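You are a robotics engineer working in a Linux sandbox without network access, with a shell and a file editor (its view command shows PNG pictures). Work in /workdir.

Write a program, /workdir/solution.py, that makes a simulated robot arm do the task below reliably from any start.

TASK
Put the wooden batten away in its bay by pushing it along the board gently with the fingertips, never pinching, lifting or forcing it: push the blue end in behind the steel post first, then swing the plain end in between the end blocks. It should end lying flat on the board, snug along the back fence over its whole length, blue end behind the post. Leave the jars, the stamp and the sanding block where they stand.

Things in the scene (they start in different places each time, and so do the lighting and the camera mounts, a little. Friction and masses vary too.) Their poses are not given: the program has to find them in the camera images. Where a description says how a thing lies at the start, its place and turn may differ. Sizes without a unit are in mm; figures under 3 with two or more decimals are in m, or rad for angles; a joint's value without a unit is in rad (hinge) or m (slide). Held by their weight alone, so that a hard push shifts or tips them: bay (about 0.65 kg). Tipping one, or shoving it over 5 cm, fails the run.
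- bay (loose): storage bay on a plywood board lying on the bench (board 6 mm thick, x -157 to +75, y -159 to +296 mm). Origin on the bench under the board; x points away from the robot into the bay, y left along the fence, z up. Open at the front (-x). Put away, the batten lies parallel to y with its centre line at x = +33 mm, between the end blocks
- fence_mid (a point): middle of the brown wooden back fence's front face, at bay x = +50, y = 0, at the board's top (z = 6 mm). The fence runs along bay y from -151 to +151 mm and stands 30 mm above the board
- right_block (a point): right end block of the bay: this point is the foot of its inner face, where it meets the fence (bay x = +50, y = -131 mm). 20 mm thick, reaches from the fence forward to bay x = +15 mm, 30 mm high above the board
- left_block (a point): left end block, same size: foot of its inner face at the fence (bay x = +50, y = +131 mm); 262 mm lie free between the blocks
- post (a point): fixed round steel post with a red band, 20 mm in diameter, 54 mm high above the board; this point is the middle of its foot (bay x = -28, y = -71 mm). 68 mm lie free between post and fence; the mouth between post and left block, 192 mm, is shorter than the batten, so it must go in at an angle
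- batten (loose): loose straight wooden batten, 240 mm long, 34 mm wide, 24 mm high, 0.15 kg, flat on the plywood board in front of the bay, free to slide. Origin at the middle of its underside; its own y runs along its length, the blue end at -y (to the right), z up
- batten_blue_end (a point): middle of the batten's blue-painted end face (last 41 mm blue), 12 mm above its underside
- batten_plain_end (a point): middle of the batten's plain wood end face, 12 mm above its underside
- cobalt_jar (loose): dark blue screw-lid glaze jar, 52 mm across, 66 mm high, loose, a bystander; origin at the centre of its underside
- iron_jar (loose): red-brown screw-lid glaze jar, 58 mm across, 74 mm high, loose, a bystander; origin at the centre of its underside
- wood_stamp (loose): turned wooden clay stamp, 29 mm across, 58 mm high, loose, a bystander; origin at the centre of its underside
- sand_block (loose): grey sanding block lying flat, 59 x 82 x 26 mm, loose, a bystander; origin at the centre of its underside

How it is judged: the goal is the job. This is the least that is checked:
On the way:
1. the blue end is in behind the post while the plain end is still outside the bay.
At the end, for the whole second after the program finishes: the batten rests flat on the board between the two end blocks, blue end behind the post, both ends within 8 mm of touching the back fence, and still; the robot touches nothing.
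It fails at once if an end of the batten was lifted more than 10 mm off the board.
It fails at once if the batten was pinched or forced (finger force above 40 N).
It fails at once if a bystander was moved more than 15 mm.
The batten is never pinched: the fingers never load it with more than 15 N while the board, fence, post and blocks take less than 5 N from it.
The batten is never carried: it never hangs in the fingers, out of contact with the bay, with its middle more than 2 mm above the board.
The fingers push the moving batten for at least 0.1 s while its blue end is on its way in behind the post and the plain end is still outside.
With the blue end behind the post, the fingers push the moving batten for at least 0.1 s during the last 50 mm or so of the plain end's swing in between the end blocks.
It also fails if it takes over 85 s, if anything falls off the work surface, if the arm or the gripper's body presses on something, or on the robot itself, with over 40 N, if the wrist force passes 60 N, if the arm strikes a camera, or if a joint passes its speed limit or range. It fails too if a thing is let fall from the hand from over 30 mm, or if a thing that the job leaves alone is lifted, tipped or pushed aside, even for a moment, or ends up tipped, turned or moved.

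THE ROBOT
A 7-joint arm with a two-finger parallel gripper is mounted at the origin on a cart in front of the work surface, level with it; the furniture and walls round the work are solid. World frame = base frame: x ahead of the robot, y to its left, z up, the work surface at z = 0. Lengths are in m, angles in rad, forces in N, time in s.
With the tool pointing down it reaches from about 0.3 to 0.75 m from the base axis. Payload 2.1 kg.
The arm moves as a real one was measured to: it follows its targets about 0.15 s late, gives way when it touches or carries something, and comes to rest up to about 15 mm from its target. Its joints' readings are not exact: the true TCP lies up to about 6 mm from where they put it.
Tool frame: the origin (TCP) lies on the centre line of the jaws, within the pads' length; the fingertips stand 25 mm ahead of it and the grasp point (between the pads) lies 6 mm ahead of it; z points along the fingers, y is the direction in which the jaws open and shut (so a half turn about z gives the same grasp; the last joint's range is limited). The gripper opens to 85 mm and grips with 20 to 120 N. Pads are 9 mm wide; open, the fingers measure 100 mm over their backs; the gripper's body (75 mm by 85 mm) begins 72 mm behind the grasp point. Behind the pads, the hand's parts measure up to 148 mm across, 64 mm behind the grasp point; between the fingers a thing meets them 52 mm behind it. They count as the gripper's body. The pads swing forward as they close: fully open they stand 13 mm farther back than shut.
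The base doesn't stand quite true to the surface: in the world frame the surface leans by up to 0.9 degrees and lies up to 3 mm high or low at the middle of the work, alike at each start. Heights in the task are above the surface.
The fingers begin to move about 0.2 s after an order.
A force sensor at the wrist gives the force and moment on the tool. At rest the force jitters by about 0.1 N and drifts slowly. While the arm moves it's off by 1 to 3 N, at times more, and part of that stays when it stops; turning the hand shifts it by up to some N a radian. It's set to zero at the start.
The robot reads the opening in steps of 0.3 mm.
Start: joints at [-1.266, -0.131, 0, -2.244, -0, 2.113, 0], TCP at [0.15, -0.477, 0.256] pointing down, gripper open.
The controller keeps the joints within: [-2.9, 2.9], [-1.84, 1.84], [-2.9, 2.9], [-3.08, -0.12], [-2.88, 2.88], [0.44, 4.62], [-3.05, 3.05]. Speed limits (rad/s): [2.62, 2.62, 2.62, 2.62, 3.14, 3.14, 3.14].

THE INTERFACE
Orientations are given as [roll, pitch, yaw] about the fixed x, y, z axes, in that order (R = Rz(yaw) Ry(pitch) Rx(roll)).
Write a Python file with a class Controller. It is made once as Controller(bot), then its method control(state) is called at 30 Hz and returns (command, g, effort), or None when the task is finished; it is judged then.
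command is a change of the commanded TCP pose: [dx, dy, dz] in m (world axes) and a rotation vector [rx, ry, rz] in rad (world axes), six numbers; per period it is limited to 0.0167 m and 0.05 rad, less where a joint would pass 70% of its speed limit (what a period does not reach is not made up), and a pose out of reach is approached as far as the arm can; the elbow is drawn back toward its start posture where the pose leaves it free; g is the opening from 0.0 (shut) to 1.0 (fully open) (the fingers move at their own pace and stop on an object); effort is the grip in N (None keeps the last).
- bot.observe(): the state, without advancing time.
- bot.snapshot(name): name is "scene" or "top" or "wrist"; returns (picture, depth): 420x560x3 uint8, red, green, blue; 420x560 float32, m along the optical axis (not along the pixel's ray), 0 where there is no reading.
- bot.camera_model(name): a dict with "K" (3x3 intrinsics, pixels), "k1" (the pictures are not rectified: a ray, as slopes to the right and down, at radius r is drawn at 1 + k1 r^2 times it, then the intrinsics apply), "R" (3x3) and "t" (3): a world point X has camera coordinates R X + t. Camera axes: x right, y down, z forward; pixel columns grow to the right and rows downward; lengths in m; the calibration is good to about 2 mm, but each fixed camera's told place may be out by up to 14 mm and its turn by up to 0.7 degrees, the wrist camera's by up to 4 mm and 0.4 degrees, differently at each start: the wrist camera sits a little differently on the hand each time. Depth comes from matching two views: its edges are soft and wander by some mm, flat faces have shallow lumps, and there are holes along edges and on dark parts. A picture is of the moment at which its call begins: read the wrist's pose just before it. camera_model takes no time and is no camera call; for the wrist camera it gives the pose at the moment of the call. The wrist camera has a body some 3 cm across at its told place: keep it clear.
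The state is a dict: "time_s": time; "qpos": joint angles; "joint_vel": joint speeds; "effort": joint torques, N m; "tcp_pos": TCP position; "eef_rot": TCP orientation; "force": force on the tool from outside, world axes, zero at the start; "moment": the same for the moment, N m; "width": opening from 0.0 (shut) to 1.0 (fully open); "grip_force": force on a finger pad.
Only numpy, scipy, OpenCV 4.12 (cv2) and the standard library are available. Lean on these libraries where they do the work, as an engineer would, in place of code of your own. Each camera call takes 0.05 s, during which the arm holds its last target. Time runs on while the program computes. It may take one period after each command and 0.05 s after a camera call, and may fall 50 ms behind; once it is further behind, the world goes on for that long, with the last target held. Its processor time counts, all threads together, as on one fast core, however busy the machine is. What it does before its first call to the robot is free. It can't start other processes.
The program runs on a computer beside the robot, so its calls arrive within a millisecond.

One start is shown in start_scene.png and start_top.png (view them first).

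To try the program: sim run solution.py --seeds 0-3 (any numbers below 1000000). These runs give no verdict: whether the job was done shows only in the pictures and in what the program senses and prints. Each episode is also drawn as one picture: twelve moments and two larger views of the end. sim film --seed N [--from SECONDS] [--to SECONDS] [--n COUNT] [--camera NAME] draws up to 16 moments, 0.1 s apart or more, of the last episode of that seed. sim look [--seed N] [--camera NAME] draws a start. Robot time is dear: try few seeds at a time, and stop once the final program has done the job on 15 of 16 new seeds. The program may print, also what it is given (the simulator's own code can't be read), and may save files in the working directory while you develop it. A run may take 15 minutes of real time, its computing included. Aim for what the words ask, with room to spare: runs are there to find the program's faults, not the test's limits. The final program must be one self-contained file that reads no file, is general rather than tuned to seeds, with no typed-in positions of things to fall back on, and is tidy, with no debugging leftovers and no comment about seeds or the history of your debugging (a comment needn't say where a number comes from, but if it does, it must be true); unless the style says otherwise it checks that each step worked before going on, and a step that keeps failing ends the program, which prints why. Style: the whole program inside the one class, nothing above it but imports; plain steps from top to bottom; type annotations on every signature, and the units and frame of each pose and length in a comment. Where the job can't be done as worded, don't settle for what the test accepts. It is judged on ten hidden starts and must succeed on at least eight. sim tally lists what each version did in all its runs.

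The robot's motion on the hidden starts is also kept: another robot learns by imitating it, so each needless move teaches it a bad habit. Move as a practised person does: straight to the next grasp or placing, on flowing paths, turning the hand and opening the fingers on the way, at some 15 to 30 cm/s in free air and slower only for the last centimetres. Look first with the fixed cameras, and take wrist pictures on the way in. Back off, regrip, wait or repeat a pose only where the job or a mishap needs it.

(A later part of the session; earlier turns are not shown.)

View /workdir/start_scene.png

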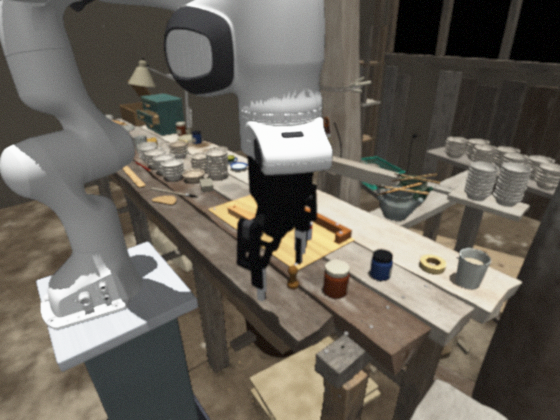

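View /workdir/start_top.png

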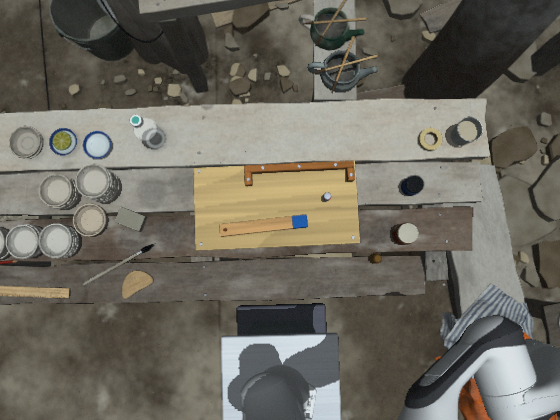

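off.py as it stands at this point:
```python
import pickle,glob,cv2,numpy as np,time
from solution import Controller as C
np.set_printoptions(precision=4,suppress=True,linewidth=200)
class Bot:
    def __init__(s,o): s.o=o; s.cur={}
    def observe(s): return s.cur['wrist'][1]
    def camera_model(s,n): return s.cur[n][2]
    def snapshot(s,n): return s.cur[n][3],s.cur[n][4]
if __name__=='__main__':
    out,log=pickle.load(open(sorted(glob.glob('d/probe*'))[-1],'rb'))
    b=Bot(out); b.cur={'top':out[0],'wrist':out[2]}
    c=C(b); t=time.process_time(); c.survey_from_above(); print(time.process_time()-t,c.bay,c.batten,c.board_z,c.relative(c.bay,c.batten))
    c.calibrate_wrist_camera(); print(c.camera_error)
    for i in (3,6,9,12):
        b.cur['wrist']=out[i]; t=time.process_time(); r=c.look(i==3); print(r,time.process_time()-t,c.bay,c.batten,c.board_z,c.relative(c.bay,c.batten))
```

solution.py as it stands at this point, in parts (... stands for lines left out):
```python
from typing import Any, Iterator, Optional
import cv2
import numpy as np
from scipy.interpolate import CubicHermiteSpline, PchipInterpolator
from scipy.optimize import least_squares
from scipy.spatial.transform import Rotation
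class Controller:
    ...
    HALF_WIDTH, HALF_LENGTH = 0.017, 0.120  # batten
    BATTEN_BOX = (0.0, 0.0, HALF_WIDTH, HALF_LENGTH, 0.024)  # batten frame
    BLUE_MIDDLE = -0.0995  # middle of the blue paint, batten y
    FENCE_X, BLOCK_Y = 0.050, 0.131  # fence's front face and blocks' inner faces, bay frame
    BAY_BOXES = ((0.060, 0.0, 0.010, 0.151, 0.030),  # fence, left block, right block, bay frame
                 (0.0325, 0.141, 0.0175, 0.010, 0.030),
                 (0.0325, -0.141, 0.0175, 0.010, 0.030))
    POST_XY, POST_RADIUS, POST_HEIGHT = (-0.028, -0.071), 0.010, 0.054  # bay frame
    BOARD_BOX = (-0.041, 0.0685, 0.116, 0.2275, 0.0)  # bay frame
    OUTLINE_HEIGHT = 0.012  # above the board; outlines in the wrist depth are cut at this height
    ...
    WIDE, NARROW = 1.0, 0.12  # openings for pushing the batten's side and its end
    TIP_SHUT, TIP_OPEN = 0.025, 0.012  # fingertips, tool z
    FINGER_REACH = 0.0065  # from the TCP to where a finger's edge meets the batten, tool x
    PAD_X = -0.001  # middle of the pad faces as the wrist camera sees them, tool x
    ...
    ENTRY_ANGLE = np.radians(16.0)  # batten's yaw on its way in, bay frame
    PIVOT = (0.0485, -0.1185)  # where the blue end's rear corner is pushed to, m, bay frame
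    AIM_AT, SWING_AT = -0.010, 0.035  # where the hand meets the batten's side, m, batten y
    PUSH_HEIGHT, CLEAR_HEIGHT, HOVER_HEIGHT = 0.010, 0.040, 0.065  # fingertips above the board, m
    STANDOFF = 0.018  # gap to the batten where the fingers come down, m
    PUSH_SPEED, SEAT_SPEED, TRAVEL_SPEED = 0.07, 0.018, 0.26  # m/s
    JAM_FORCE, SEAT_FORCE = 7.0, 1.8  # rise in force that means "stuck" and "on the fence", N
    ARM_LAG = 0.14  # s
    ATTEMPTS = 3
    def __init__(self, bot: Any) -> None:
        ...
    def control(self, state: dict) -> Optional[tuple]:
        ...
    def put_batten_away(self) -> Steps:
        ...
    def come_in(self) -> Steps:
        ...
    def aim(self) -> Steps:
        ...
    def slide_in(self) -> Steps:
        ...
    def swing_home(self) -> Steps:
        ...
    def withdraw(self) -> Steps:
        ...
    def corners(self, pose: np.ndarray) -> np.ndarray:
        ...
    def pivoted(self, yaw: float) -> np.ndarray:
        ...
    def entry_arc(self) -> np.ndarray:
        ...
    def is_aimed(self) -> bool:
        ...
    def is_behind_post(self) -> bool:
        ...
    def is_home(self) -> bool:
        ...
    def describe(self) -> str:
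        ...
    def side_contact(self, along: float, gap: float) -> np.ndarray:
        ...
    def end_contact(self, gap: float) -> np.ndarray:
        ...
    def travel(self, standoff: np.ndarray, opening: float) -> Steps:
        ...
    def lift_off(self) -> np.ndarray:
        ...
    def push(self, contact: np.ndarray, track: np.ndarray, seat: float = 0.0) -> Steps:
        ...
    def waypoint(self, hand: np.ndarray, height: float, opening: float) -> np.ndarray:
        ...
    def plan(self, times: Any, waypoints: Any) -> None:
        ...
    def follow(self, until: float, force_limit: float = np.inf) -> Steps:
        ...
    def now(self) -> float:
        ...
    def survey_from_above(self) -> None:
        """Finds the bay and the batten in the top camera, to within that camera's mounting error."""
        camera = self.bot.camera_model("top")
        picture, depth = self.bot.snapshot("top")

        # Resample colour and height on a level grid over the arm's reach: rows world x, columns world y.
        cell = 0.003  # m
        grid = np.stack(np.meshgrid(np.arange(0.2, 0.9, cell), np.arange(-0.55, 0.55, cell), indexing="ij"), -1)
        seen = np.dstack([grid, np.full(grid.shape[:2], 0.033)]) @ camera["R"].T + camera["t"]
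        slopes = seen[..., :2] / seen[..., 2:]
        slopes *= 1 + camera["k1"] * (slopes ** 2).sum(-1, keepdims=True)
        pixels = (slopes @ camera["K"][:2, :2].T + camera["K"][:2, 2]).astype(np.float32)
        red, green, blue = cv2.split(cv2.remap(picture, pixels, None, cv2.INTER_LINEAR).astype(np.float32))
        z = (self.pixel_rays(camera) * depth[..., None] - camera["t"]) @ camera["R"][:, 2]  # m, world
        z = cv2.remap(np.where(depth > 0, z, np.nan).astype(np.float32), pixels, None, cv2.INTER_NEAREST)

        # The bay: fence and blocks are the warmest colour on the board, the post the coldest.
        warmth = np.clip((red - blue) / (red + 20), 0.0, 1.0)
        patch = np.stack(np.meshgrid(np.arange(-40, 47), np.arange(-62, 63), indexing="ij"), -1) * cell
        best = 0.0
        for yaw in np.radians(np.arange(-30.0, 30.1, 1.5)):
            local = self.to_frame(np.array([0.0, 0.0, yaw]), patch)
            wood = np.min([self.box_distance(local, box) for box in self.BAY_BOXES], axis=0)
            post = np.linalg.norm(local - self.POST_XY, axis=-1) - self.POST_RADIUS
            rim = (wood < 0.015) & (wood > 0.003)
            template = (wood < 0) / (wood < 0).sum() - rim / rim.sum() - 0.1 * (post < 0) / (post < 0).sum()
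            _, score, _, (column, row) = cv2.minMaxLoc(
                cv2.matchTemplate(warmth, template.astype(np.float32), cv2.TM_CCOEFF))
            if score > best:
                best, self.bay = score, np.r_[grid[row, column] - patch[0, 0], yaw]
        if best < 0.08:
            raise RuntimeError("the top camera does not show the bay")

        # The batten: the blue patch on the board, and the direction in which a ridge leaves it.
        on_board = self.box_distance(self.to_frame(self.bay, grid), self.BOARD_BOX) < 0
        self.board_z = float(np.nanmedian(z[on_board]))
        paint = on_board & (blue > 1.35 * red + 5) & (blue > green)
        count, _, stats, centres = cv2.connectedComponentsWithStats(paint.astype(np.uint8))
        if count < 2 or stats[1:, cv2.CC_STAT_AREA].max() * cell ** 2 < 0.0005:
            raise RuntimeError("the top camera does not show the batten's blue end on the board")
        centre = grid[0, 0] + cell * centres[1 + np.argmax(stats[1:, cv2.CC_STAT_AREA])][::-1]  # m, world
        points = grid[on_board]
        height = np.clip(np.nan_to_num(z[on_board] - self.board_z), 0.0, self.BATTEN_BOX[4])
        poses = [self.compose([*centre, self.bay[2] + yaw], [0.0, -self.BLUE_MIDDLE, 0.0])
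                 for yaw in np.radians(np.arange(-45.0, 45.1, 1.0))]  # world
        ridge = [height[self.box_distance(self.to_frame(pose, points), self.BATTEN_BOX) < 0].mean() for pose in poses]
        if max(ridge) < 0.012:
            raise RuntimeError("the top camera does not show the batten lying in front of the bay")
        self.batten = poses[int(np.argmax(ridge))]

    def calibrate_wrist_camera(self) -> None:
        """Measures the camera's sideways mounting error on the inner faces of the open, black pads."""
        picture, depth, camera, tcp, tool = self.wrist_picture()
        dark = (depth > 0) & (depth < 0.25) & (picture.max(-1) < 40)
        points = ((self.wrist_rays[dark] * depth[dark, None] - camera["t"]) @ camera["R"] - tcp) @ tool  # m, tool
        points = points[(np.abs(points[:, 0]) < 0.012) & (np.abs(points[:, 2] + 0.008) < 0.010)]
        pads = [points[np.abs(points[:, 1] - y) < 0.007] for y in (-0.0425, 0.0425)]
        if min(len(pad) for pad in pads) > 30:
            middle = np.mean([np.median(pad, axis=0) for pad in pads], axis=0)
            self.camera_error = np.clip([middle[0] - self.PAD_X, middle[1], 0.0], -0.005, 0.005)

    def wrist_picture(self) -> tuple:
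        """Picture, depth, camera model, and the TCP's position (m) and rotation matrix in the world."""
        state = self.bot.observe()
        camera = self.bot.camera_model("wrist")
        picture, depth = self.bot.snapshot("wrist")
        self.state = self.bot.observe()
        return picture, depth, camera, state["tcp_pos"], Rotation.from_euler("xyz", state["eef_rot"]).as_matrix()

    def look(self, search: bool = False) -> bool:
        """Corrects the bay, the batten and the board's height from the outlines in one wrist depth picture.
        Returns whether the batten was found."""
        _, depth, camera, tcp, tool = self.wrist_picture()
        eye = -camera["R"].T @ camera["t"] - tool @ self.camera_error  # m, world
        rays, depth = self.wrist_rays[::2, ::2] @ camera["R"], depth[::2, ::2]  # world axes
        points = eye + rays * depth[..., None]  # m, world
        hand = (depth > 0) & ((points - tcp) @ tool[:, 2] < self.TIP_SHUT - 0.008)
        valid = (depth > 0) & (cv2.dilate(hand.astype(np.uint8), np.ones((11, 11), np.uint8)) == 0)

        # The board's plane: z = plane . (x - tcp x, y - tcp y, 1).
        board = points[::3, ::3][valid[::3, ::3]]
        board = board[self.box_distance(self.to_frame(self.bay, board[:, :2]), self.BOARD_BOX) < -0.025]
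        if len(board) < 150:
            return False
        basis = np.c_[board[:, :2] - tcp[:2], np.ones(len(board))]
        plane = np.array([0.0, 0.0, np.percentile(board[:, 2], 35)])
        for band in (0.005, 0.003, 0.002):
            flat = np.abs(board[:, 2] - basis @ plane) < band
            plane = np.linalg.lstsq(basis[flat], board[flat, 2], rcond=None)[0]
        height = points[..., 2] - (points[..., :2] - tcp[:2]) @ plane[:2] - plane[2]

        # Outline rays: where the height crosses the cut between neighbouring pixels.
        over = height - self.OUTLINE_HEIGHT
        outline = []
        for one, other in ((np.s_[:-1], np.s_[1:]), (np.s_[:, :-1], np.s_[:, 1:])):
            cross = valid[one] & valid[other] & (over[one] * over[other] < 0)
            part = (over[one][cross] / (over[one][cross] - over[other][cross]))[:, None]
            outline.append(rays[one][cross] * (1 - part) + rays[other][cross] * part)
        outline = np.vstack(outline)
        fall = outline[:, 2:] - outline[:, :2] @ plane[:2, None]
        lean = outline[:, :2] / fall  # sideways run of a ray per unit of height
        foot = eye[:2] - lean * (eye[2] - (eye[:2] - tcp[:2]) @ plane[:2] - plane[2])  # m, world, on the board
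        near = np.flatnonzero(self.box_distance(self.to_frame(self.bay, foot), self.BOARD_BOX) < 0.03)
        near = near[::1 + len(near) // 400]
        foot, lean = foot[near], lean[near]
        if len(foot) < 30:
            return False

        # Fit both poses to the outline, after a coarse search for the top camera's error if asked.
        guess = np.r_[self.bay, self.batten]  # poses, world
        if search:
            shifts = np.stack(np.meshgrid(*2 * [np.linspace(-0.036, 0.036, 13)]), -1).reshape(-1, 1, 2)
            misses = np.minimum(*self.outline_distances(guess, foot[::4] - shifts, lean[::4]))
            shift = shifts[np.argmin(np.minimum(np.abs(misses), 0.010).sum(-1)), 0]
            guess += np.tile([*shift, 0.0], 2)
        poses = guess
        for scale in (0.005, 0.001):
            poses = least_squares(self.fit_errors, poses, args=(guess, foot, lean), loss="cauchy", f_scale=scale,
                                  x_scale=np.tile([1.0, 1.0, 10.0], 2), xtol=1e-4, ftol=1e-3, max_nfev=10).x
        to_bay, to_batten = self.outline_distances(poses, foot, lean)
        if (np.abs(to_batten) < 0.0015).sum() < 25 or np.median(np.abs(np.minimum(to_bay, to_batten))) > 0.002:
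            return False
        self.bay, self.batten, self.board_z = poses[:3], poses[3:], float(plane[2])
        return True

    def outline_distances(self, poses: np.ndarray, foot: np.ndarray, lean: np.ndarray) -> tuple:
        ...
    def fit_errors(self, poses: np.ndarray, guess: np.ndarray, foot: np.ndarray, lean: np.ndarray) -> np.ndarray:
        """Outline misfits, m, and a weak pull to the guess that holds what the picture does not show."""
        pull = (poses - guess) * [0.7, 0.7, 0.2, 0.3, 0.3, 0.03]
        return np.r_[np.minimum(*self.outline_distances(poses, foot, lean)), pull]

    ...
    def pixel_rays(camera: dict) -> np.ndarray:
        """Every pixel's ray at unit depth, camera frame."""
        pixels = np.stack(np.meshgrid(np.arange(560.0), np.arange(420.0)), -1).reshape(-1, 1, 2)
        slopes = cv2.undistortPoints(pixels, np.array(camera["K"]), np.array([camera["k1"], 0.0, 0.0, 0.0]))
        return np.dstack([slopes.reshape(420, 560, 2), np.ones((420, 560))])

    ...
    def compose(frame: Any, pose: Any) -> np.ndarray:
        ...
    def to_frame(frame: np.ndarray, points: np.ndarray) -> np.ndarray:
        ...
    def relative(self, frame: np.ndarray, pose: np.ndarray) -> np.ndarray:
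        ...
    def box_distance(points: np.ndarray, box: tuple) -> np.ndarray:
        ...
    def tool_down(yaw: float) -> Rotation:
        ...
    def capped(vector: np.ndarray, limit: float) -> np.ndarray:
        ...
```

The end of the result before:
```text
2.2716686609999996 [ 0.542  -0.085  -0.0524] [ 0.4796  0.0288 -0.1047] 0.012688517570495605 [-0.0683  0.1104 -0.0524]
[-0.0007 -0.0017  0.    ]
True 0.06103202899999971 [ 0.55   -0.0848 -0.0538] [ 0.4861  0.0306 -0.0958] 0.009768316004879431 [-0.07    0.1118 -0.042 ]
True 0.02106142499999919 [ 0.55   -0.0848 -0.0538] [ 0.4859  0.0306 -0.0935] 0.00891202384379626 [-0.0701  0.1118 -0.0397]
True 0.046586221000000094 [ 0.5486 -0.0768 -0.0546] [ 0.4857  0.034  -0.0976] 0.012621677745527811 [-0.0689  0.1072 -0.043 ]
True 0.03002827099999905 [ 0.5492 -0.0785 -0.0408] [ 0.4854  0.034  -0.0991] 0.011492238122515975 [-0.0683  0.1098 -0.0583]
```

```bash
cd /workdir; cat > viz.py <<'E'
from off import *
def overlay(c,rec):
    n,st,m,im,d=rec; im=cv2.resize(im[...,::-1],None,fx=2,fy=2)
    from scipy.spatial.transform import Rotation as Ro
    e=Ro.from_euler('xyz',st['eef_rot']).apply(c.camera_error) if n=='wrist' else 0
    def pr(P):
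        X=(np.array(P)+e)@m['R'].T+m['t']; s=X[:,:2]/X[:,2:]; s*=1+m['k1']*(s**2).sum(1)[:,None]; return ((s@m['K'][:2,:2].T+m['K'][:2,2])*2+.5).round().astype('i4')
    def box(p,b,col):
        cv2.polylines(im,[pr([[*c.compose(p,[b[0]+i*b[2],b[1]+j*b[3],0])[:2],c.board_z+b[4]] for i,j in((1,1),(1,-1),(-1,-1),(-1,1))])],True,col,1)
    for b in c.BAY_BOXES+(c.BOARD_BOX,(*c.POST_XY,.01,.01,.054)): box(c.bay,b,(0,255,0))
    box(c.batten,c.BATTEN_BOX,(255,0,255))
    if n=='wrist' and hasattr(c,'ol'):
        f,l=c.ol
        for p in pr(np.c_[f,np.full(len(f),c.board_z)]): cv2.circle(im,tuple(map(int,p)),1,(0,0,255),-1)
    return im
class D(C):
    def fit_errors(s,p,g,f,l): s.ol=(f,l); return super().fit_errors(p,g,f,l)
if __name__=='__main__':
    out,log=pickle.load(open(sorted(glob.glob('d/probe*'))[-1],'rb'))
    b=Bot(out); b.cur={'top':out[0],'wrist':out[2]}
    c=D(b)
    import cProfile,pstats; p=cProfile.Profile(); p.runcall(c.survey_from_above); pstats.Stats(p).sort_stats('tottime').print_stats(6)
    ims=[overlay(c,out[0])]; c.calibrate_wrist_camera()
    for i in (3,9,12):
        b.cur['wrist']=out[i]; c.look(i==3); ims.append(overlay(c,out[i]))
    cv2.imwrite('m.png',np.vstack([np.hstack(ims[:2]),np.hstack(ims[2:])]))
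E
OMP_NUM_THREADS=1 OPENBLAS_NUM_THREADS=1 python3 viz.py
```

View /workdir/m.png

```text
         3308 function calls (3307 primitive calls) in 2.035 seconds

   Ordered by: internal time
   List reduced from 117 to 6 due to restriction <6>

   ncalls  tottime  percall  cumtime  percall filename:lineno(function)
        1    0.679    0.679    0.679    0.679 {undistortPoints}
        1    0.448    0.448    2.035    2.035 /workdir/solution.py:301(survey_from_above)
        1    0.139    0.139    0.139    0.139 {split}
       41    0.084    0.002    0.084    0.002 {matchTemplate}
      215    0.045    0.000    0.045    0.000 /workdir/solution.py:468(box_distance)
```

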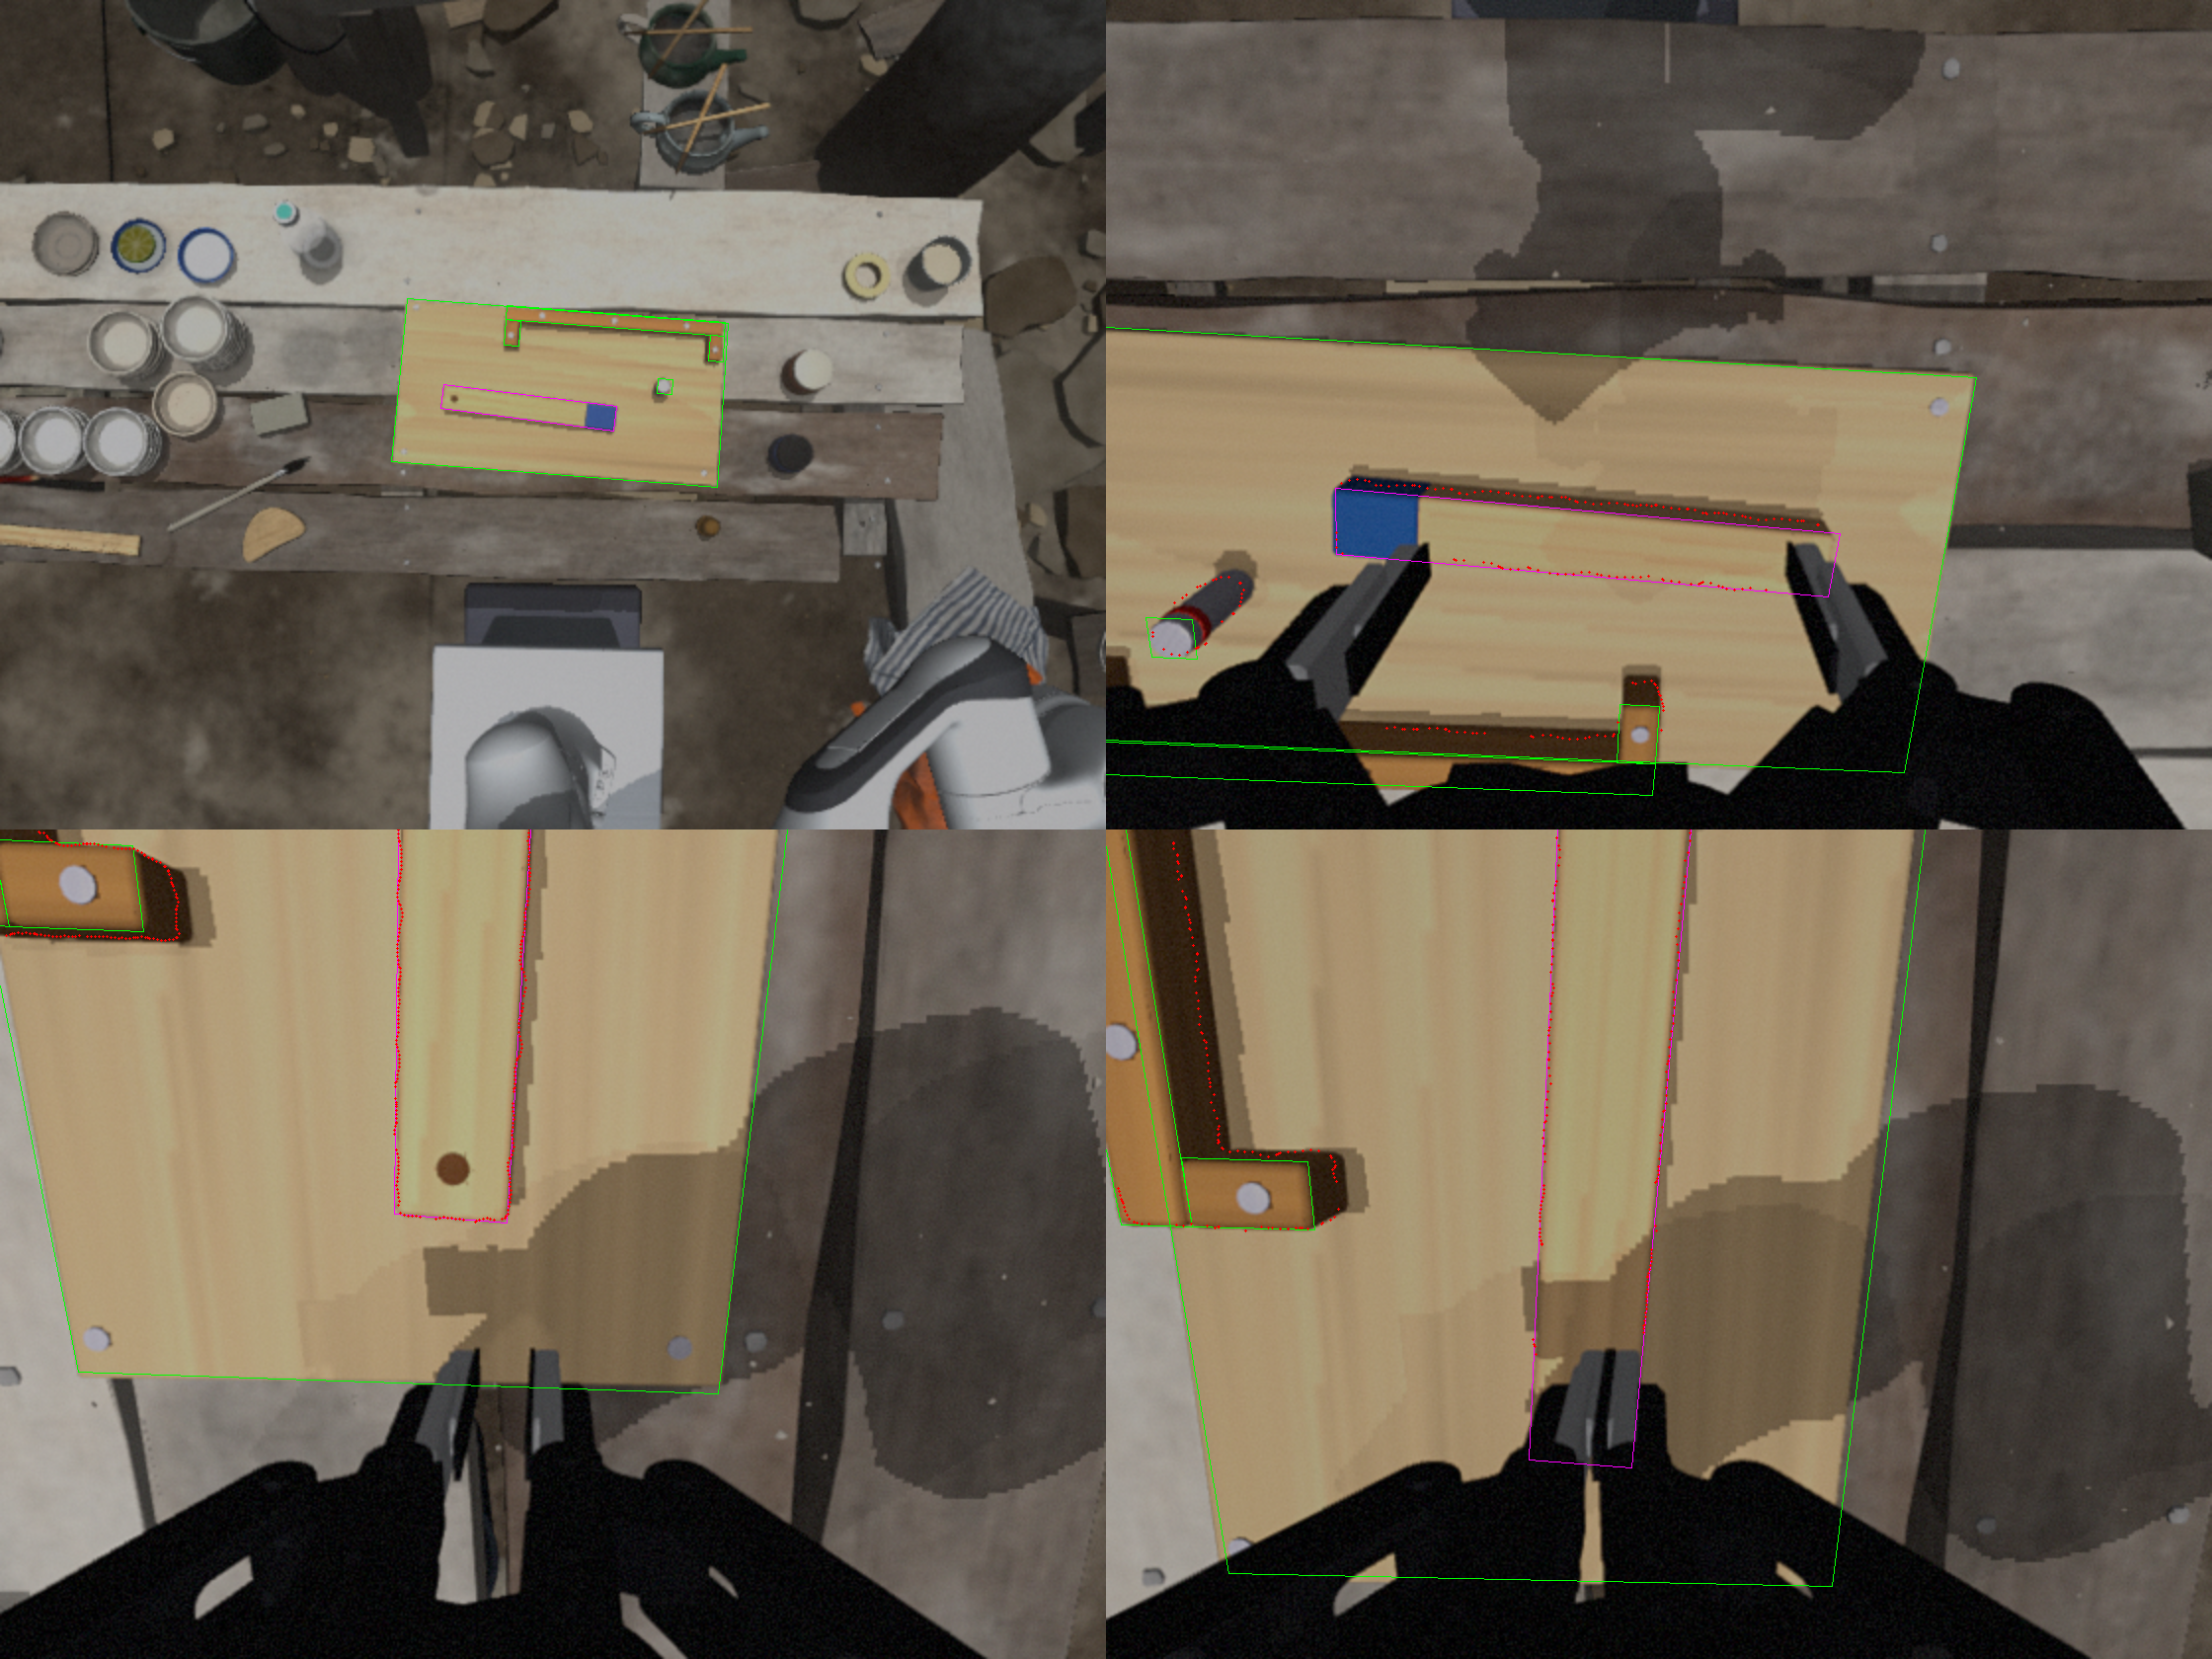

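```bash
cd /workdir; python3 - <<'E'
s=open('solution.py').read()
def rep(a,b):
    global s
    assert s.count(a)==1,a
    s=s.replace(a,b)
a=s.index("        cell = 0.003  # m"); b=s.index("        # The bay: fence and blocks")
s=s[:a]+'''        cell, level = 0.003, 0.033  # m; the level lies between the tops of batten and fence
        grid = np.stack(np.meshgrid(np.arange(0.22, 0.85, cell), np.arange(-0.48, 0.48, cell), indexing="ij"), -1)
        seen = grid @ camera["R"][:, :2].T + level * camera["R"][:, 2] + camera["t"]  # m, camera frame
        slopes = seen[..., :2] / seen[..., 2:]
        slopes *= 1 + camera["k1"] * (slopes ** 2).sum(-1, keepdims=True)
        pixels = (slopes @ camera["K"][:2, :2].T + camera["K"][:2, 2]).astype(np.float32)
        red, green, blue = cv2.remap(picture, pixels, None, cv2.INTER_LINEAR).astype(np.float32).transpose(2, 0, 1)
        depth = cv2.remap(depth, pixels, None, cv2.INTER_NEAREST)
        eye_z = -camera["R"][:, 2] @ camera["t"]  # m, world
        z = np.where(depth > 0, eye_z + (level - eye_z) * depth / seen[..., 2], np.nan)  # m, world

'''+s[b:]
rep('''        """Every pixel's ray at unit depth, camera frame."""
        pixels = np.stack(np.meshgrid(np.arange(560.0), np.arange(420.0)), -1).reshape(-1, 1, 2)
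''','''        """The ray of every second pixel at unit depth, camera frame."""
        pixels = np.stack(np.meshgrid(np.arange(0.0, 560, 2), np.arange(0.0, 420, 2)), -1).reshape(-1, 1, 2)
''')
rep("np.dstack([slopes.reshape(420, 560, 2), np.ones((420, 560))])","np.dstack([slopes.reshape(210, 280, 2), np.ones((210, 280))])")
rep('rays, depth = self.wrist_rays[::2, ::2] @ camera["R"], depth[::2, ::2]','rays = self.wrist_rays @ camera["R"]')
rep('''        return picture, depth, camera, state["tcp_pos"], Rotation.from_euler("xyz", state["eef_rot"]).as_matrix()''',
'''        tool = Rotation.from_euler("xyz", state["eef_rot"]).as_matrix()
        return picture[::2, ::2], depth[::2, ::2], camera, state["tcp_pos"], tool''')
rep('"""Picture, depth, camera model,','"""Half-size picture and depth, camera model,')
rep("for pad in pads) > 30","for pad in pads) > 10")
rep('''        pull = (poses - guess) * [0.7, 0.7, 0.2, 0.3, 0.3, 0.03]
        return np.r_[np.minimum(*self.outline_distances(poses, foot, lean)), pull]''','''        pull = (poses - guess) * [0.15, 0.15, 0.08, 0.06, 0.06, 0.006]
        return np.r_[np.minimum(*self.outline_distances(poses, foot, lean)), np.tile(pull, 25)]''')
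open('solution.py','w').write(s)
E
cat > devtail.py <<'E'

import pickle,time
Base=Controller
class Spy:
    def __init__(s,b): s.b=b; s.last=None
    def observe(s): return s.b.observe()
    def camera_model(s,n): return s.b.camera_model(n)
    def snapshot(s,n):
        st=s.b.observe(); m=s.b.camera_model(n); r=s.b.snapshot(n); s.last=(n,st,m,*r); return r
class Controller(Base):
    def __init__(s,bot):
        s.log=[]; s.pics=[]; s.ev=[]; super().__init__(Spy(bot))
    def say(s,t): print(f"{s.now():5.2f} {t}")
    def fmt(s,p): return f"({p[0]*1e3:.1f},{p[1]*1e3:.1f},{np.degrees(p[2]):.1f})"
    def keep(s): s.pics.append((s.bot.last,s.bay.copy(),s.batten.copy(),s.board_z,s.camera_error.copy()))
    def survey_from_above(s):
        t=time.process_time(); super().survey_from_above(); s.keep(); s.say(f"top bay{s.fmt(s.bay)} rel{s.fmt(s.relative(s.bay,s.batten))} cpu {time.process_time()-t:.3f}")
    def calibrate_wrist_camera(s):
        super().calibrate_wrist_camera(); s.keep(); s.say(f"cam err {np.round(s.camera_error*1e3,1)}")
    def look(s,search=False):
        t=time.process_time(); r=super().look(search); s.keep()
        s.say(f"look {r} bay{s.fmt(s.bay)} bat{s.fmt(s.batten)} rel{s.fmt(s.relative(s.bay,s.batten))} z {s.board_z*1e3:.1f} cpu {time.process_time()-t:.3f}"); return r
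    def push(s,contact,track,*a,**k):
        s.ev.append((s.now(),'push')); yield from super().push(contact,track,*a,**k); s.ev.append((s.now(),'end'))
        s.say(f"pushed goal{s.fmt(track[-1])} bat{s.fmt(s.batten)} rel{s.fmt(s.relative(s.bay,s.batten))}")
    def control(s,st):
        r=super().control(st)
        s.log.append((st,s.past_times[-1],s.past_targets[-1],s.sent_pos,s.board_z))
        if r is None: pickle.dump((s.log,s.pics,s.ev),open('/workdir/d/run_%d.pkl'%(time.time()*1000),'wb'))
        return r
E
cat > plot.py <<'E'
import pickle,glob,sys,cv2,numpy as np
from viz import *
f=sorted(glob.glob('d/run*'))[int(sys.argv[1]) if len(sys.argv)>1 else -1]
log,pics,ev=pickle.load(open(f,'rb'))
t=np.array([l[0]['time_s'] for l in log]); P=np.array([l[0]['tcp_pos'] for l in log]); F=np.array([l[0]['force'] for l in log])
tt=np.array([l[1] for l in log]); T=np.array([l[2] for l in log]); E=np.array([l[0]['eef_rot'] for l in log])
due=np.array([np.interp(t-C.ARM_LAG,tt,c) for c in T.T]).T
sp=np.linalg.norm(np.gradient(P,t,axis=0),axis=1)
pan=[('err mm',(P-due[:,:3])*1e3,10),('rot err deg',np.degrees(np.c_[E[:,0]%(2*np.pi)-np.pi,E[:,1],E[:,2]-due[:,3]]),3),('force',F,6),('speed cm/s, z cm, 10*width',np.c_[sp*100,(P[:,2]-[l[4] for l in log])*100,[10*l[0]['width'] for l in log]]-20,20)]
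W=1900;H=280; im=np.full((H*len(pan),W,3),255,'u1'); X=(t/t[-1]*(W-1))
for k,(n,Y,r) in enumerate(pan):
    for g in np.linspace(-1,1,5): cv2.line(im,(0,int(k*H+H/2-g*H/2)),(W,int(k*H+H/2-g*H/2)),(200,200,200))
    cv2.putText(im,f'{n} +-{r}',(5,k*H+20),0,.6,(0,0,0))
    for y,c in zip(Y.T,[(0,0,255),(0,160,0),(255,0,0)]): cv2.polylines(im,[np.c_[X,k*H+H/2-np.clip(y/r,-1,1)*H/2].astype('i4')],False,c,1,16)
for s in range(int(t[-1])+1): x=int(s/t[-1]*W); cv2.line(im,(x,0),(x,H*4),(225,225,225)); cv2.putText(im,str(s),(x,H*4-5),0,.5,(0,0,0))
for s,n in ev: x=int(s/t[-1]*W); cv2.line(im,(x,0),(x,H*4),(0,0,0))
cv2.imwrite('m.png',im)
c=C.__new__(C); ims=[]
for rec,c.bay,c.batten,c.board_z,c.camera_error in pics[:1]+pics[2:]: ims.append(cv2.resize(overlay(c,rec),(700,525),interpolation=cv2.INTER_AREA))
while len(ims)%3: ims.append(ims[0]*0)
cv2.imwrite('m2.png',np.vstack([np.hstack(ims[i:i+3]) for i in range(0,len(ims),3)]))
E
cat solution.py devtail.py > dev.py; sim run dev.py --seeds 1 && python3 plot.py
```

```text
seed 1: ran (16.72 s, 0.19 s of it while the program computed)
  peaks (forces smoothed over 0.04 s; joint_speed as a share of its limit): {'wrist_N': 3.27, 'joint_speed': 0.41}
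  printed:
     0.00 top bay(562.0,-72.0,10.5) rel(-86.9,100.3,-2.0) cpu 0.918
     0.24 cam err [0. 0. 0.]
     2.73 look True bay(581.4,-98.3,10.4) bat(473.5,-15.6,8.9) rel(-91.2,100.8,-1.5) z 6.7 cpu 0.130
     3.11 look True bay(583.0,-96.5,10.4) bat(473.7,-13.6,9.1) rel(-92.6,101.3,-1.3) z 7.0 cpu 0.087
     3.42 look True bay(583.0,-96.5,10.4) bat(474.1,-11.7,9.2) rel(-91.8,103.1,-1.2) z 6.9 cpu 0.083
     5.72 pushed goal(-32.7,103.1,16.0) bat(534.6,-1.1,26.4) rel(-30.4,102.6,16.0)
     6.78 look True bay(584.0,-96.3,10.4) bat(537.5,0.7,27.1) rel(-28.2,103.8,16.7) z 8.6 cpu 0.061
     7.42 look True bay(582.9,-88.7,10.5) bat(536.4,5.1,26.6) rel(-28.7,100.6,16.1) z 9.3 cpu 0.070
    10.49 pushed goal(1.2,-6.9,14.9) bat(586.1,-95.4,25.4) rel(2.0,-7.2,14.9)
    11.54 look True bay(582.3,-91.0,10.6) bat(583.6,-99.8,27.4) rel(-0.3,-8.8,16.8) z 8.5 cpu 0.094
    12.19 look True bay(582.1,-92.9,10.6) bat(582.0,-100.6,27.4) rel(-1.5,-7.6,16.8) z 7.5 cpu 0.084
    14.16 pushed goal(28.0,1.5,0.0) bat(610.6,-85.7,10.6) rel(29.3,1.8,0.0)
    15.38 look True bay(583.4,-96.0,10.6) bat(616.0,-87.6,9.9) rel(33.6,2.3,-0.7) z 8.4 cpu 0.073
    Put away: blue end 0.9 mm and plain end -2.1 mm off the fence, 2.3 mm off centre
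seed 1 drawn, picture: /workdir/pics/film_2_1.png
1 run
```

View /workdir/pics/film_2_1.png

View /workdir/m.png

View /workdir/m2.png

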